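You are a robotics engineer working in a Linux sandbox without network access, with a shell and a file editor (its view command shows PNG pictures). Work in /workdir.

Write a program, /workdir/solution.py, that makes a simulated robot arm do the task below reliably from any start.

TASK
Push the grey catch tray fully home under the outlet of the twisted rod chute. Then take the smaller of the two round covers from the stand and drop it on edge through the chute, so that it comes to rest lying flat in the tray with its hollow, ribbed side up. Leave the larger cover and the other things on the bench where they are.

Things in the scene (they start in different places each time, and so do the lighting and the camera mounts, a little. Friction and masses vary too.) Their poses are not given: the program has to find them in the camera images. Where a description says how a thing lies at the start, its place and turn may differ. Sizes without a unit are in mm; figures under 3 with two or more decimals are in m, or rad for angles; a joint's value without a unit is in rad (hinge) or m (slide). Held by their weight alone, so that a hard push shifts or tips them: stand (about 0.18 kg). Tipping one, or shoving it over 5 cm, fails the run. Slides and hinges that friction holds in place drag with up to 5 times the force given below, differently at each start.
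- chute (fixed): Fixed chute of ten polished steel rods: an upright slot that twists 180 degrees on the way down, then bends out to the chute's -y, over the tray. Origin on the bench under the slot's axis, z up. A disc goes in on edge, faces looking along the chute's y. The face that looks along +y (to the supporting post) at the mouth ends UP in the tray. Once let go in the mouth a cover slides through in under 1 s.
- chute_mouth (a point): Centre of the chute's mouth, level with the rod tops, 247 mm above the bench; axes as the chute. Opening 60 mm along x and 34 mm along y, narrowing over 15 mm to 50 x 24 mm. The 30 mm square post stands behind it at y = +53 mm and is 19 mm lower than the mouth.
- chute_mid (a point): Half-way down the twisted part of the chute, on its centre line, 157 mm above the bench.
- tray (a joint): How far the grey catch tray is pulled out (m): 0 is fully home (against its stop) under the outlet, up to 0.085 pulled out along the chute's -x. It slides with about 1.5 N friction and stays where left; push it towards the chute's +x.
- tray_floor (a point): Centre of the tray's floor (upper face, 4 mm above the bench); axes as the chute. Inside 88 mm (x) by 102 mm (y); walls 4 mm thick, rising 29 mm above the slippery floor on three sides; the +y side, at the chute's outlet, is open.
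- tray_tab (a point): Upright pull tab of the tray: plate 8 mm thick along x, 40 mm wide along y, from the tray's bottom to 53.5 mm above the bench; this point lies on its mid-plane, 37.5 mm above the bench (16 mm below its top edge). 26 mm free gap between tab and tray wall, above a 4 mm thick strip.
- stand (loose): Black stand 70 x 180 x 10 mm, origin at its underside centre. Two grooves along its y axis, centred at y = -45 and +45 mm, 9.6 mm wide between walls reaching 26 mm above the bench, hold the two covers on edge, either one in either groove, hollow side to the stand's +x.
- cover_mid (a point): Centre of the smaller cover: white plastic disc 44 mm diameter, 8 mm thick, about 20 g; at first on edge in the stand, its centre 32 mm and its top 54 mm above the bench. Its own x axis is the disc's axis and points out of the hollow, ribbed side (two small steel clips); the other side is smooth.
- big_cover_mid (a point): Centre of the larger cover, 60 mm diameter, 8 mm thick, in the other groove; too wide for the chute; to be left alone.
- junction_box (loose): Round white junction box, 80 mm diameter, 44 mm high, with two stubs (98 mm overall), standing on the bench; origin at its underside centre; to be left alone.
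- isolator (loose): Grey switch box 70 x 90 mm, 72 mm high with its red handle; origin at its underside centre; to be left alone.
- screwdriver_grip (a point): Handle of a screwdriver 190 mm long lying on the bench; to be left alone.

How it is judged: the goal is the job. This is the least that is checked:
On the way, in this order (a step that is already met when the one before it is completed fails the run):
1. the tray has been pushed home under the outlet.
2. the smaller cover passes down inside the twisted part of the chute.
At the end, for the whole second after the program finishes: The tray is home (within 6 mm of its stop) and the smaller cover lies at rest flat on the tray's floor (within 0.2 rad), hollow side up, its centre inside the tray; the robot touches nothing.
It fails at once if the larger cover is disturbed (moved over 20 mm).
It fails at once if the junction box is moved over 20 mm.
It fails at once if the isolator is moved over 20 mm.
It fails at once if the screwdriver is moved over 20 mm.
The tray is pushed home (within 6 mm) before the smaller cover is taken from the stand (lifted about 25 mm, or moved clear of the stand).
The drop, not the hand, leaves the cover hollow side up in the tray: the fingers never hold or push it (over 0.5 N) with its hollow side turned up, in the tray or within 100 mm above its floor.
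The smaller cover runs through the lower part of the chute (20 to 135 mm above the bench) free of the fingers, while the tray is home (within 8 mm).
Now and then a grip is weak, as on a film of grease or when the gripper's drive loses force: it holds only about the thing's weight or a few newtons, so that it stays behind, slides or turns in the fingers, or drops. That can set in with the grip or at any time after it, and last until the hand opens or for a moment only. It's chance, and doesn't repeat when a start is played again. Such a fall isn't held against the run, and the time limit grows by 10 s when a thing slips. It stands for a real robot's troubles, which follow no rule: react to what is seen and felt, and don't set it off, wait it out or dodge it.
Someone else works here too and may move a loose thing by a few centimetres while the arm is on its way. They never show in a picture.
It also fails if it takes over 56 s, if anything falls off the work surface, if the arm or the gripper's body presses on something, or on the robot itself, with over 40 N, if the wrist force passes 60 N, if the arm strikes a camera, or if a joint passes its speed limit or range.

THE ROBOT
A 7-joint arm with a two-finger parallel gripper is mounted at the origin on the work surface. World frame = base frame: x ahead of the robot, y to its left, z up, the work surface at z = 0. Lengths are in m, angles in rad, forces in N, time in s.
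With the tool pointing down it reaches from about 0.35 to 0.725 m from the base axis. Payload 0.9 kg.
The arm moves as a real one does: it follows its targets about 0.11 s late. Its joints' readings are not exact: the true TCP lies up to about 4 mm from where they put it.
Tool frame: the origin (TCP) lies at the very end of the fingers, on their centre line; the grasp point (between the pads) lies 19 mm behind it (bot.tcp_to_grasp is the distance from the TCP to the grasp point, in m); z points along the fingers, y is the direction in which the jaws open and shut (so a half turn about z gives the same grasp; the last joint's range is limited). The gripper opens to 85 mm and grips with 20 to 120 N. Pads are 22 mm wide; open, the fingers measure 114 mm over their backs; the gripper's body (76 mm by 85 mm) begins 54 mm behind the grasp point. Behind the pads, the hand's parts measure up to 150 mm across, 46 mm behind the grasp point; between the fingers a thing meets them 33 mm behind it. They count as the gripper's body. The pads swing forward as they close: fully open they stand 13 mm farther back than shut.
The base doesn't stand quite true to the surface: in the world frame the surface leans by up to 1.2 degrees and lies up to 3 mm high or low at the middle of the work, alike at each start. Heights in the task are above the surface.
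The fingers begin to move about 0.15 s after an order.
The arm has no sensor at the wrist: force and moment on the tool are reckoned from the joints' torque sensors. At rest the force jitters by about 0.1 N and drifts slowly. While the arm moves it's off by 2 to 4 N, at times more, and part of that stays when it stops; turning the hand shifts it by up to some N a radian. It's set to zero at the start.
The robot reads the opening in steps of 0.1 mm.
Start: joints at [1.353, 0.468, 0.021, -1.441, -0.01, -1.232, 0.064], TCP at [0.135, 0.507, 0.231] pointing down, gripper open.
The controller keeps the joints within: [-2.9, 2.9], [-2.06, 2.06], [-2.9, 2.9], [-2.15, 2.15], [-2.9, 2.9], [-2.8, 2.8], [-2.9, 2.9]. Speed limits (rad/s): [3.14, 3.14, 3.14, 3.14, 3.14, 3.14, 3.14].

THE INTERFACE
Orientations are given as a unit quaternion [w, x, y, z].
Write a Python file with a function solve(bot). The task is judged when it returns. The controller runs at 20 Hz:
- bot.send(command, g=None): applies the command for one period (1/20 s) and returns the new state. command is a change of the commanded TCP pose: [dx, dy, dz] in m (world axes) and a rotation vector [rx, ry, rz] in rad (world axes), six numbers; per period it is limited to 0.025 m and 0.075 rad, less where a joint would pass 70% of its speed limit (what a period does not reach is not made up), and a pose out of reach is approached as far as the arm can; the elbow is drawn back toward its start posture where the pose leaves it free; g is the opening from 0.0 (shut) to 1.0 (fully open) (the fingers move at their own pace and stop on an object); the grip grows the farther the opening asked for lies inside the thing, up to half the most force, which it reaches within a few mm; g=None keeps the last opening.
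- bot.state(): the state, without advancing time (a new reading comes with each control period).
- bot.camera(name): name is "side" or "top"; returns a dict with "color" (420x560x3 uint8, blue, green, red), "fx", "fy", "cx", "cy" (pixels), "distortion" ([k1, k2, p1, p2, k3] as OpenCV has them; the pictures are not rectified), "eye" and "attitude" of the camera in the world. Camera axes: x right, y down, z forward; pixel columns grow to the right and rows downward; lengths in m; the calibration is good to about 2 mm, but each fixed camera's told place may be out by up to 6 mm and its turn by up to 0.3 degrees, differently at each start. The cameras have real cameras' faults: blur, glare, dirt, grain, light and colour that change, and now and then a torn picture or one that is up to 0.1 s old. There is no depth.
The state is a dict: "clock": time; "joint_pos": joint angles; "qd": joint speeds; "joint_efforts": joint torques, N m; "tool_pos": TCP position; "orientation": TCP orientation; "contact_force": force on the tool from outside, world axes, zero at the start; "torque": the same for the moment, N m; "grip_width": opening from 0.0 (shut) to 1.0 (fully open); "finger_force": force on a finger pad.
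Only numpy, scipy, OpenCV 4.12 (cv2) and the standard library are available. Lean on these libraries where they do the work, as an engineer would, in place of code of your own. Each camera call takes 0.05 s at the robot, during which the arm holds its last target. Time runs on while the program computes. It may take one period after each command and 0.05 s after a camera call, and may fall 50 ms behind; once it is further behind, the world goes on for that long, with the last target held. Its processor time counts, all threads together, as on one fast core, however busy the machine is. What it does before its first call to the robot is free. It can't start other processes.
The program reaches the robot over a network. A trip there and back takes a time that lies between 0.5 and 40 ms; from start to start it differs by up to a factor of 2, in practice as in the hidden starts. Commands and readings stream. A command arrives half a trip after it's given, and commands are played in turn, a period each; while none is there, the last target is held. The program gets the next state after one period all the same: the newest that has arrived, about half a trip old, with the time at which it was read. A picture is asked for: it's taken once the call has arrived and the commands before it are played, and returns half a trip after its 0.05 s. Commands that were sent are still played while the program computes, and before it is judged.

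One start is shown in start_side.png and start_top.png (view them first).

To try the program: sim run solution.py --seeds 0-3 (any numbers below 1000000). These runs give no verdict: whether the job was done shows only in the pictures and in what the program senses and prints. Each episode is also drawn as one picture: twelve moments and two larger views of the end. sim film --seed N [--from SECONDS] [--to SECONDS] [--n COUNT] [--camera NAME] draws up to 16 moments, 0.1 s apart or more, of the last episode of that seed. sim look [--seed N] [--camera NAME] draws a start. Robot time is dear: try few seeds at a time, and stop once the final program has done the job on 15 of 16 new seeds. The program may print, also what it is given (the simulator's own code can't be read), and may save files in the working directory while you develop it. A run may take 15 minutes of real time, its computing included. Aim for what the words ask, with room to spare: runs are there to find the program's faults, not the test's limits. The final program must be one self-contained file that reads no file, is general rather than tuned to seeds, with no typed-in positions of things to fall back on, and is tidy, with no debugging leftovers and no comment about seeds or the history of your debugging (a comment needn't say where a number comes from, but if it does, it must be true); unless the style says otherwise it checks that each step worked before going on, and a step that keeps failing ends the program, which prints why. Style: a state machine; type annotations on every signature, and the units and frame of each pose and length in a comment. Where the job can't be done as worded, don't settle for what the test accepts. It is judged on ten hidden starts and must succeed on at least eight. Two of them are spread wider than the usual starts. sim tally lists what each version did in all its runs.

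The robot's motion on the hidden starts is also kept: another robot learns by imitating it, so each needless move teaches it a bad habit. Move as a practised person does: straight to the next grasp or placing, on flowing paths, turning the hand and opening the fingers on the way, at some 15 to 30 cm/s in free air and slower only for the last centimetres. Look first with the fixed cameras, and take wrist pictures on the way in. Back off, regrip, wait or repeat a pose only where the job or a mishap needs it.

```bash
cd /workdir; ls -la; sim --help; nproc; python3 -V
```

View /workdir/start_side.png

View /workdir/start_top.png

```text
total 652
drwxr-xr-x  3 agent agent   4096 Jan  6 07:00 .
drwxr-xr-x 23 root  root    4096 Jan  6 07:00 ..
drwxr-xr-x  2 agent agent   4096 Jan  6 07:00 pics
-rw-r--r--  1 agent agent 337314 Jan  1  1970 start_side.png
-rw-r--r--  1 agent agent 312406 Jan  1  1970 start_top.png
usage: sim [-h] {run,look,film,tally} ...

positional arguments:
  {run,look,film,tally}

options:
  -h, --help            show this help message and exit
4
Python 3.13.15
```

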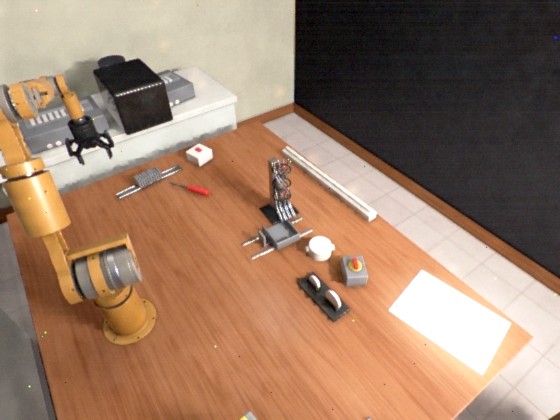

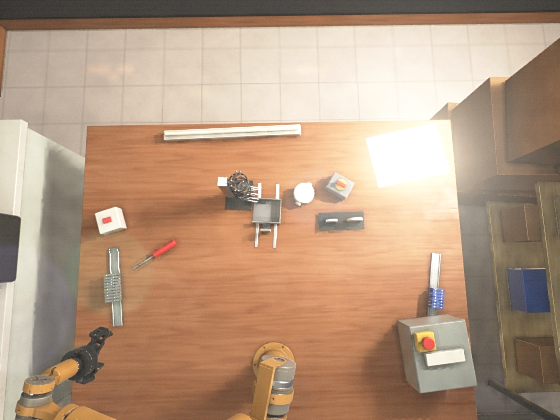

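```bash
cd /workdir; for c in run look film tally; do sim $c -h; done; ls pics; python3 -c "
import cv2,numpy as np
a=cv2.imread('start_side.png')[140:340,220:400];b=cv2.imread('start_top.png')[110:310,200:380]
cv2.imwrite('z.png',cv2.resize(np.hstack([a,b]),None,fx=5,fy=5,interpolation=cv2.INTER_CUBIC))"; pip list 2>/dev/null
```

View /workdir/z.png

```text
usage: sim run [-h] [--seeds SEEDS] [--film] program

positional arguments:
  program

options:
  -h, --help     show this help message and exit
  --seeds SEEDS
  --film
usage: sim look [-h] [--seed SEED] [--camera CAMERA]

options:
  -h, --help       show this help message and exit
  --seed SEED
  --camera CAMERA
usage: sim film [-h] [--seed SEED] [--from START] [--to STOP] [--n N]
                [--camera CAMERA]

options:
  -h, --help       show this help message and exit
  --seed SEED
  --from START
  --to STOP
  --n N
  --camera CAMERA
usage: sim tally [-h] [program]

positional arguments:
  program

options:
  -h, --help  show this help message and exit
```

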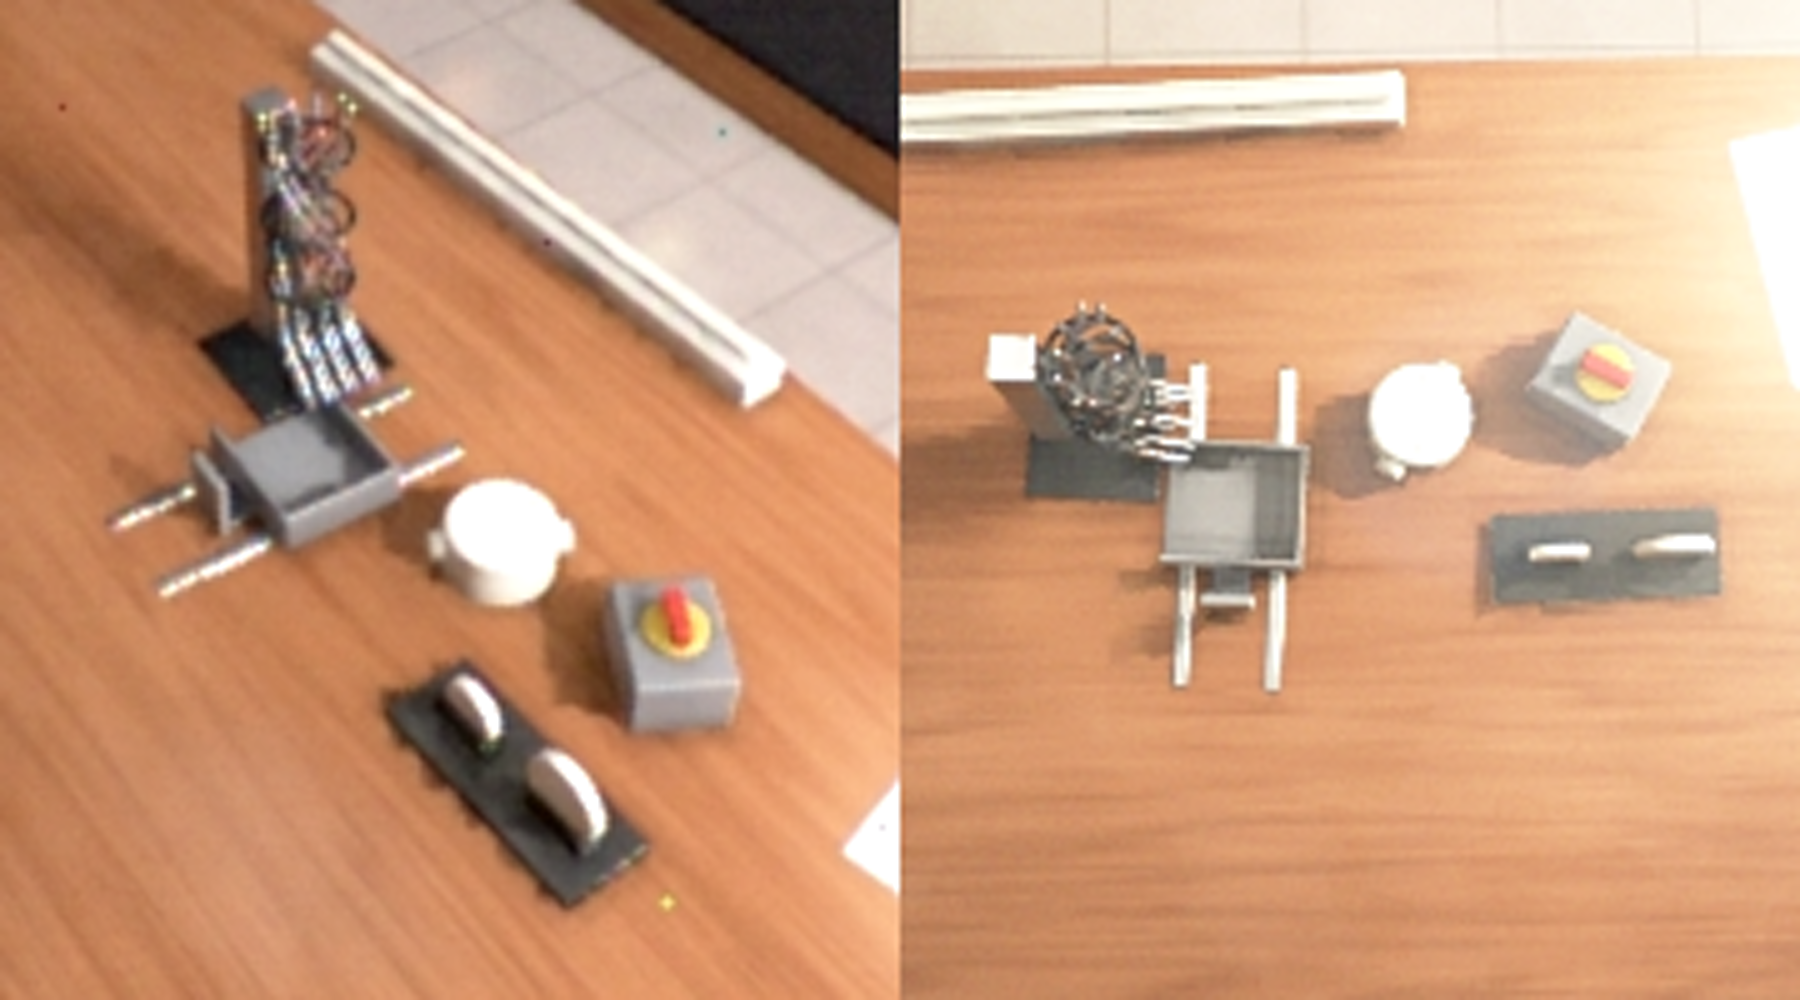

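```bash
cd /workdir; mkdir -p data; cat > cap.py <<'E'
import pickle,time,os,numpy as np
def solve(bot):
    s=bot.state()
    d={'state':s,'side':[],'top':[]}
    for i in range(4):
        for n in('side','top'): d[n].append(bot.camera(n))
    c=d['top'][0]
    k='%d'%abs(int(c['eye'][0]*1e6))
    pickle.dump(d,open('data/cap_%s.pkl'%k,'wb'))
    print('KEY',k,bot.tcp_to_grasp,[a for a in dir(bot) if a[0]!='_'])
    for n in('side','top'): print(n,{k:np.round(v,4).tolist() for k,v in d[n][0].items() if k!='color'})
    print(s, bot.state()['clock'])
E
time sim run cap.py --seeds 0-7; ls data pics
```

```text
seed 0: ran (1.96 s)
  peaks (forces smoothed over 0.04 s; joint_speed as a share of its limit): {'wrist_N': 0.07, 'joint_speed': 0.0}
  printed:
    KEY 347978 0.0187 ['IKError', 'camera', 'send', 'state', 'tcp_to_grasp']
    side {'fx': 378.2362, 'fy': 377.8512, 'cx': 281.32, 'cy': 210.3925, 'distortion': [-0.0533, 0.0613, 0.0001, 0.0002, -0.0203], 'eye': [0.0529, -0.7665, 0.999], 'attitude': [-0.3754, 0.8812, -0.2605, 0.1216]}
    top {'fx': 334.5125, 'fy': 334.5125, 'cx': 281.8625, 'cy': 215.45, 'distortion': [0.0, 0.0, 0.0, 0.0, 0.0], 'eye': [0.348, -0.0352, 1.2825], 'attitude': [0.0636, -0.7016, 0.7068, -0.0639]}
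    {'clock': 0.0, 'joint_pos': array([ 1.35335738,  0.4690437 ,  0.02060228, -1.4420226 , -0.00969367,
           -1.23207078,  0.06445286]), 'qd': array([-0.00385346, -0.00164415, -0.00330839,  0.00437195,  0.00198759,
            0.00686324, -0.00013506]), 'joint_efforts': array([ 3.22080356e-01, -2.15766312e+01, -7.73367339e-01,  1.05652560e+01,
           -4.58571914e-01, -5.06275395e-03,  4.22428305e-02]), 'tool_pos': array([0.1347091 , 0.50708069, 0.2307082 ]), 'orientation': array([ 4.10104474e-04,  7.92736991e-01,  6.09563397e-01, -6.00276805e-04]), 'contact_force': array([0., 0., 0.]), 'torque': array([-0.0029029 , -0.0018777 , -0.00436642]), 'finger_force': 0.0, 'grip_width': 0.9999063231850116} 0.6417
seed 1: ran (1.96 s)
  peaks (forces smoothed over 0.04 s; joint_speed as a share of its limit): {'wrist_N': 0.07, 'joint_speed': 0.0}
  printed:
    KEY 330118 0.0187 ['IKError', 'camera', 'send', 'state', 'tcp_to_grasp']
    side {'fx': 378.2362, 'fy': 377.8512, 'cx': 281.32, 'cy': 210.3925, 'distortion': [-0.0533, 0.0613, 0.0001, 0.0002, -0.0203], 'eye': [0.0522, -0.7522, 1.0135], 'attitude': [-0.3726, 0.8784, -0.2768, 0.1136]}
    top {'fx': 334.5125, 'fy': 334.5125, 'cx': 281.8625, 'cy': 215.45, 'distortion': [0.0, 0.0, 0.0, 0.0, 0.0], 'eye': [0.3301, -0.0247, 1.3033], 'attitude': [0.0684, -0.6967, 0.7111, -0.0651]}
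    {'clock': 0.0, 'joint_pos': array([ 1.35339116,  0.46907466,  0.02055517, -1.44205623, -0.00968412,
           -1.23198142,  0.06438609]), 'qd': array([-0.00330895, -0.00026128,  0.00379584,  0.00759326,  0.00245501,
            0.0040368 ,  0.00093174]), 'joint_efforts': array([ 3.28245210e-01, -2.15307588e+01, -7.51314818e-01,  1.06198619e+01,
           -4.17709389e-01,  1.25554496e-02,  4.15245926e-02]), 'tool_pos': array([0.13471267, 0.50708902, 0.23068265]), 'orientation': array([ 4.06401190e-04,  7.92720041e-01,  6.09585455e-01, -5.87352160e-04]), 'contact_force': array([0., 0., 0.]), 'torque': array([ 0.00430883, -0.00985839,  0.00291671]), 'finger_force': 0.0, 'grip_width': 0.9999063231850116} 0.6417
seed 2: ran (1.9 s)
  peaks (forces smoothed over 0.04 s; joint_speed as a share of its limit): {'wrist_N': 0.07, 'joint_speed': 0.0}
  printed:
    KEY 341456 0.0187 ['IKError', 'camera', 'send', 'state', 'tcp_to_grasp']
    side {'fx': 378.2362, 'fy': 377.8512, 'cx': 281.32, 'cy': 210.3925, 'distortion': [-0.0533, 0.0613, 0.0001, 0.0002, -0.0203], 'eye': [0.0481, -0.7483, 1.0352], 'attitude': [-0.3628, 0.8823, -0.2728, 0.1246]}
    top {'fx': 334.5125, 'fy': 334.5125, 'cx': 281.8625, 'cy': 215.45, 'distortion': [0.0, 0.0, 0.0, 0.0, 0.0], 'eye': [0.3415, -0.0077, 1.3088], 'attitude': [-0.0565, 0.7098, -0.6983, 0.0737]}
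    {'clock': 0.0, 'joint_pos': array([ 1.35343663,  0.46907582,  0.02057689, -1.44202575, -0.00972088,
           -1.23195432,  0.0644086 ]), 'qd': array([ 0.00219137,  0.0012244 ,  0.00200696,  0.00165731,  0.00199534,
            0.00213683, -0.00021929]), 'joint_efforts': array([ 3.21252801e-01, -2.15728644e+01, -8.19874701e-01,  1.05647556e+01,
           -4.46004689e-01, -1.94946155e-03, -7.37538931e-03]), 'tool_pos': array([0.13469442, 0.50711806, 0.23069249]), 'orientation': array([ 3.97134706e-04,  7.92703507e-01,  6.09606990e-01, -5.57828948e-04]), 'contact_force': array([0., 0., 0.]), 'torque': array([ 0.00108516,  0.00566136, -0.00308339]), 'finger_force': 0.0, 'grip_width': 0.9999063231850116} 0.5917
seed 3: ran (1.9 s)
  peaks (forces smoothed over 0.04 s; joint_speed as a share of its limit): {'wrist_N': 0.07, 'joint_speed': 0.0}
  printed:
    KEY 354469 0.0187 ['IKError', 'camera', 'send', 'state', 'tcp_to_grasp']
    side {'fx': 378.2362, 'fy': 377.8512, 'cx': 281.32, 'cy': 210.3925, 'distortion': [-0.0533, 0.0613, 0.0001, 0.0002, -0.0203], 'eye': [0.0324, -0.7427, 0.9994], 'attitude': [-0.3715, 0.8793, -0.2695, 0.1271]}
    top {'fx': 334.5125, 'fy': 334.5125, 'cx': 281.8625, 'cy': 215.45, 'distortion': [0.0, 0.0, 0.0, 0.0, 0.0], 'eye': [0.3545, -0.0245, 1.3099], 'attitude': [-0.0581, 0.7129, -0.697, 0.0508]}
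    {'clock': 0.0, 'joint_pos': array([ 1.35340387,  0.46906974,  0.02054315, -1.44202959, -0.00963866,
           -1.23199922,  0.06441925]), 'qd': array([ 0.00024769,  0.00195931, -0.00095938,  0.00252429,  0.00019131,
           -0.00105531, -0.00070488]), 'joint_efforts': array([  0.36782521, -21.55327534,  -0.79592524,  10.52286255,
            -0.44719729,   0.02467601,   0.05109835]), 'tool_pos': array([0.13470003, 0.50709609, 0.23069248]), 'orientation': array([ 3.87909159e-04,  7.92734235e-01,  6.09567000e-01, -5.94488796e-04]), 'contact_force': array([0., 0., 0.]), 'torque': array([-0.00286771, -0.00398664, -0.00609626]), 'finger_force': 0.0, 'grip_width': 0.9999063231850116} 0.5917
seed 4: ran (1.96 s)
  peaks (forces smoothed over 0.04 s; joint_speed as a share of its limit): {'wrist_N': 0.07, 'joint_speed': 0.0}
  printed:
    KEY 331117 0.0187 ['IKError', 'camera', 'send', 'state', 'tcp_to_grasp']
    side {'fx': 378.2362, 'fy': 377.8512, 'cx': 281.32, 'cy': 210.3925, 'distortion': [-0.0533, 0.0613, 0.0001, 0.0002, -0.0203], 'eye': [0.0676, -0.7794, 1.0282], 'attitude': [-0.3693, 0.8898, -0.2451, 0.109]}
    top {'fx': 334.5125, 'fy': 334.5125, 'cx': 281.8625, 'cy': 215.45, 'distortion': [0.0, 0.0, 0.0, 0.0, 0.0], 'eye': [0.3311, -0.0378, 1.3067], 'attitude': [-0.0732, 0.7076, -0.7001, 0.0616]}
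    {'clock': 0.0, 'joint_pos': array([ 1.35339912,  0.46907608,  0.02056735, -1.4420025 , -0.00967708,
           -1.23200153,  0.06434595]), 'qd': array([-0.00120644, -0.00175556, -0.00193402,  0.00525015,  0.00161944,
            0.00046444, -0.00071454]), 'joint_efforts': array([ 3.37714897e-01, -2.16099891e+01, -8.12688495e-01,  1.05731681e+01,
           -4.68065196e-01,  5.84405788e-02, -1.84879649e-02]), 'tool_pos': array([0.13470456, 0.50710853, 0.23069848]), 'orientation': array([ 3.91231100e-04,  7.92702939e-01,  6.09607712e-01, -5.79159890e-04]), 'contact_force': array([0., 0., 0.]), 'torque': array([ 0.0113233 , -0.00813286,  0.01215992]), 'finger_force': 0.0, 'grip_width': 0.9999063231850116} 0.6417
seed 5: ran (1.93 s)
  peaks (forces smoothed over 0.04 s; joint_speed as a share of its limit): {'wrist_N': 0.07, 'joint_speed': 0.0}
  printed:
    KEY 340221 0.0187 ['IKError', 'camera', 'send', 'state', 'tcp_to_grasp']
    side {'fx': 378.2362, 'fy': 377.8512, 'cx': 281.32, 'cy': 210.3925, 'distortion': [-0.0533, 0.0613, 0.0001, 0.0002, -0.0203], 'eye': [0.0352, -0.7555, 1.0186], 'attitude': [-0.3787, 0.8743, -0.28, 0.1174]}
    top {'fx': 334.5125, 'fy': 334.5125, 'cx': 281.8625, 'cy': 215.45, 'distortion': [0.0, 0.0, 0.0, 0.0, 0.0], 'eye': [0.3402, -0.0128, 1.2945], 'attitude': [0.0566, -0.699, 0.7096, -0.0679]}
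    {'clock': 0.0, 'joint_pos': array([ 1.35340641,  0.46904026,  0.02055857, -1.44208111, -0.00967066,
           -1.23204397,  0.06433571]), 'qd': array([-0.00195622, -0.00340274,  0.00090778,  0.00431391,  0.00183264,
           -0.00348601, -0.00287345]), 'joint_efforts': array([ 3.56848148e-01, -2.16211308e+01, -7.70645742e-01,  1.05017478e+01,
           -4.76342974e-01, -1.33417900e-02,  6.09626508e-02]), 'tool_pos': array([0.13469398, 0.50706438, 0.23069198]), 'orientation': array([ 4.18750767e-04,  7.92700392e-01,  6.09610974e-01, -6.11765395e-04]), 'contact_force': array([0., 0., 0.]), 'torque': array([-0.00095695,  0.00256145,  0.00410603]), 'finger_force': 0.0, 'grip_width': 0.9999063231850116} 0.6167
seed 6: ran (1.89 s)
  peaks (forces smoothed over 0.04 s; joint_speed as a share of its limit): {'wrist_N': 0.07, 'joint_speed': 0.0}
  printed:
    KEY 367344 0.0187 ['IKError', 'camera', 'send', 'state', 'tcp_to_grasp']
    side {'fx': 378.2362, 'fy': 377.8512, 'cx': 281.32, 'cy': 210.3925, 'distortion': [-0.0533, 0.0613, 0.0001, 0.0002, -0.0203], 'eye': [0.0528, -0.766, 1.0123], 'attitude': [-0.375, 0.8853, -0.245, 0.1245]}
    top {'fx': 334.5125, 'fy': 334.5125, 'cx': 281.8625, 'cy': 215.45, 'distortion': [0.0, 0.0, 0.0, 0.0, 0.0], 'eye': [0.3673, -0.0388, 1.2974], 'attitude': [-0.0578, 0.7092, -0.7002, 0.0582]}
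    {'clock': 0.0, 'joint_pos': array([ 1.35335435,  0.46903471,  0.02055735, -1.44204408, -0.0097321 ,
           -1.23196015,  0.06439416]), 'qd': array([ 0.00011564, -0.00204706, -0.0014128 ,  0.00552557,  0.00094919,
            0.00023695, -0.00036191]), 'joint_efforts': array([ 3.76616893e-01, -2.15331359e+01, -7.71409660e-01,  1.05734850e+01,
           -4.96612805e-01,  2.15641035e-02,  9.49739895e-03]), 'tool_pos': array([0.13474641, 0.50709468, 0.23070939]), 'orientation': array([ 3.99201674e-04,  7.92728314e-01,  6.09574740e-01, -5.44884973e-04]), 'contact_force': array([0., 0., 0.]), 'torque': array([0.00498161, 0.00181286, 0.00231051]), 'finger_force': 0.0, 'grip_width': 0.9999063231850116} 0.5833
seed 7: ran (1.96 s)
  peaks (forces smoothed over 0.04 s; joint_speed as a share of its limit): {'wrist_N': 0.07, 'joint_speed': 0.0}
  printed:
    KEY 327186 0.0187 ['IKError', 'camera', 'send', 'state', 'tcp_to_grasp']
    side {'fx': 378.2362, 'fy': 377.8512, 'cx': 281.32, 'cy': 210.3925, 'distortion': [-0.0533, 0.0613, 0.0001, 0.0002, -0.0203], 'eye': [0.0341, -0.7708, 1.0192], 'attitude': [-0.3748, 0.8799, -0.2701, 0.1105]}
    top {'fx': 334.5125, 'fy': 334.5125, 'cx': 281.8625, 'cy': 215.45, 'distortion': [0.0, 0.0, 0.0, 0.0, 0.0], 'eye': [0.3272, -0.0341, 1.2872], 'attitude': [-0.074, 0.7137, -0.6937, 0.0625]}
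    {'clock': 0.0, 'joint_pos': array([ 1.35336672,  0.46907723,  0.02055015, -1.44209408, -0.00967681,
           -1.23203303,  0.06439239]), 'qd': array([ 3.87283445e-05,  2.24854098e-04,  2.83120567e-03,  2.23791580e-03,
            1.56346882e-03,  2.66710932e-03, -2.10895150e-03]), 'joint_efforts': array([  0.41620591, -21.60467259,  -0.84770249,  10.6159351 ,
            -0.47143799,  -0.05438023,   0.04561435]), 'tool_pos': array([0.13471897, 0.50705431, 0.23066901]), 'orientation': array([ 4.34923048e-04,  7.92731381e-01,  6.09570651e-01, -6.23574417e-04]), 'contact_force': array([0., 0., 0.]), 'torque': array([-0.00608092,  0.0040723 ,  0.01103213]), 'finger_force': 0.0, 'grip_width': 0.9999063231850116} 0.6417
8 run
data:
cap_327186.pkl
cap_330118.pkl
cap_331117.pkl
cap_340221.pkl
cap_341456.pkl
cap_347978.pkl
cap_354469.pkl
cap_367344.pkl

pics:

real	0m10.721s
user	0m0.021s
sys	0m0.005s
```

```bash
cd /workdir; i=0; for k in 347978 330118 341456 354469 331117 340221 367344 327186; do mv data/cap_$k.pkl data/s$i.pkl; i=$((i+1)); done
cat > v.py <<'E'
import pickle,cv2,numpy as np
T=[];S=[]
for i in range(8):
    d=pickle.load(open(f'data/s{i}.pkl','rb'))
    T.append(cv2.resize(d['top'][0]['color'][110:310,150:430],None,fx=2.4,fy=2.4,interpolation=cv2.INTER_CUBIC))
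    S.append(cv2.resize(d['side'][0]['color'][130:370,150:430],None,fx=2.4,fy=2.4,interpolation=cv2.INTER_CUBIC))
for n,L in(('T',T),('S',S)):
    L.append(L[0]*0)
    cv2.imwrite(n+'.png',np.vstack([np.hstack(L[j*3:j*3+3]) for j in range(3)]))
E
python3 v.py; ls run 8 2>/dev/null; ls
```

View /workdir/T.png

View /workdir/S.png

```text
S.png
T.png
cap.py
data
pics
start_side.png
start_top.png
v.py
z.png
```

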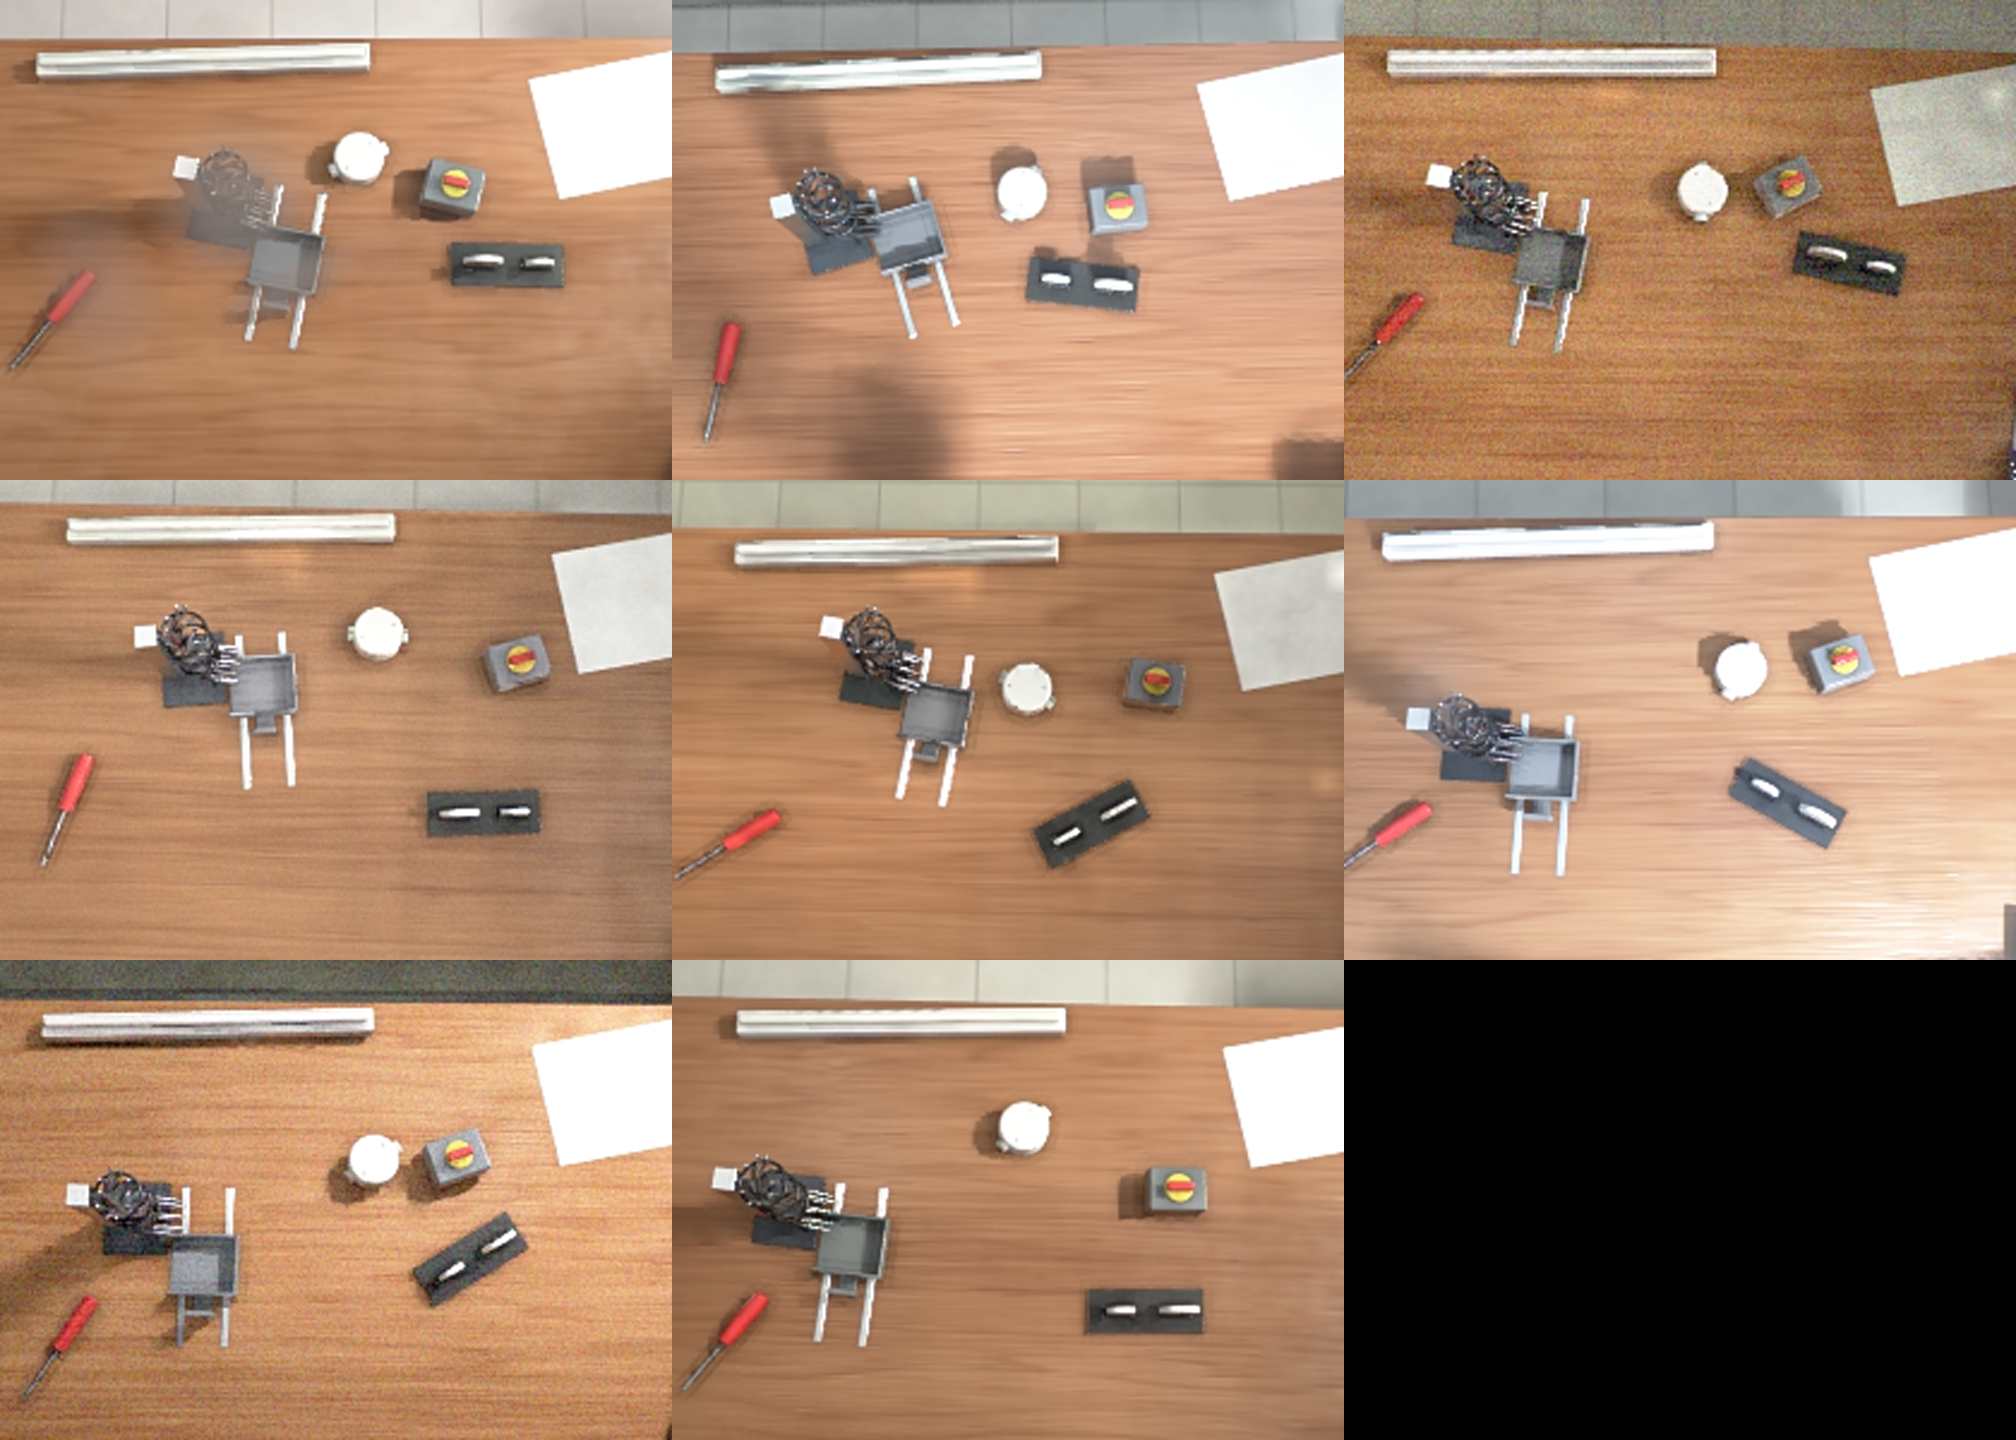

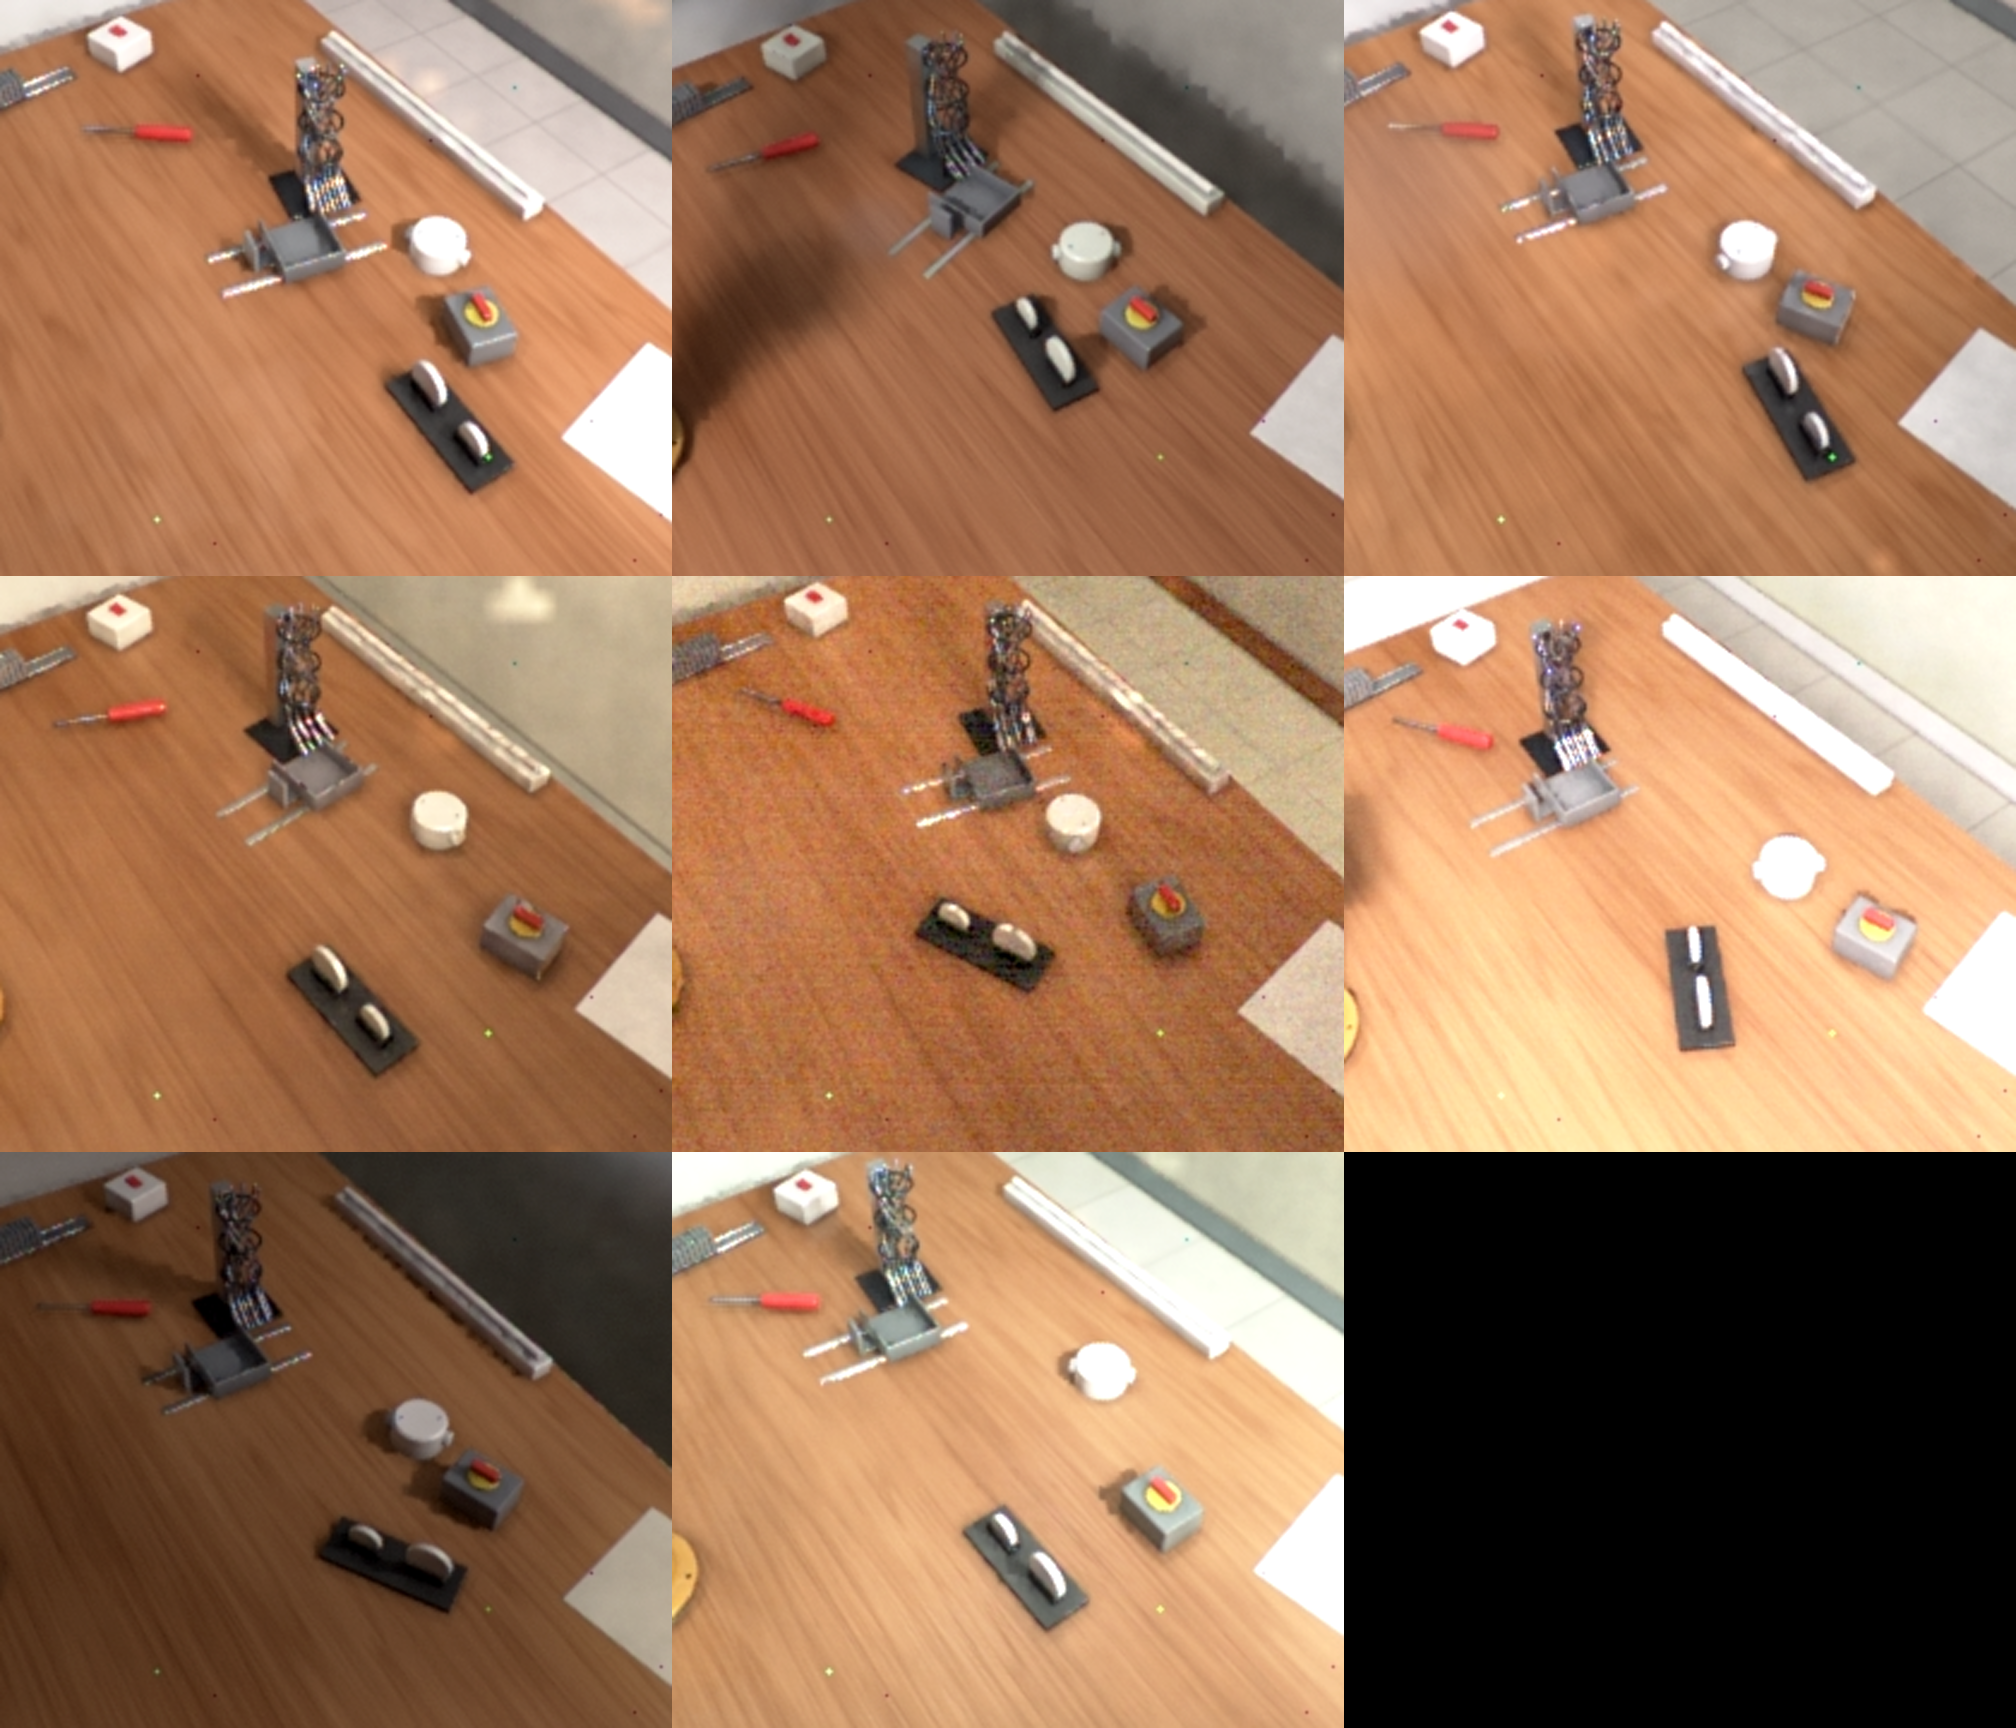

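```bash
cd /workdir; cat > v2.py <<'E'
import pickle,cv2,numpy as np
P=[(450,425),(373,345),(453,415),(352,432),(313,365),(355,410),(393,410),(355,412)]
S=[]
for i in range(8):
    d=pickle.load(open(f'data/s{i}.pkl','rb'))
    m=np.mean([c['color'] for c in d['side']],0)
    u,v=int(P[i][0]/2.4+150),int(P[i][1]/2.4+130)
    c=m[v-28:v+28,u-28:u+28]; c=c/c.max()*255
    S.append(cv2.resize(c,None,fx=9,fy=9,interpolation=cv2.INTER_CUBIC).clip(0,255).astype('u1'))
cv2.imwrite('z.png',np.vstack([np.hstack(S[:4]),np.hstack(S[4:])]))
E
python3 v2.py; sim look --seed 4; sim look --seed 4 --camera foo; ls pics
```

View /workdir/z.png

```text
picture: /workdir/pics/look_1.png
look_1.png
refused: cameras: side, top
```

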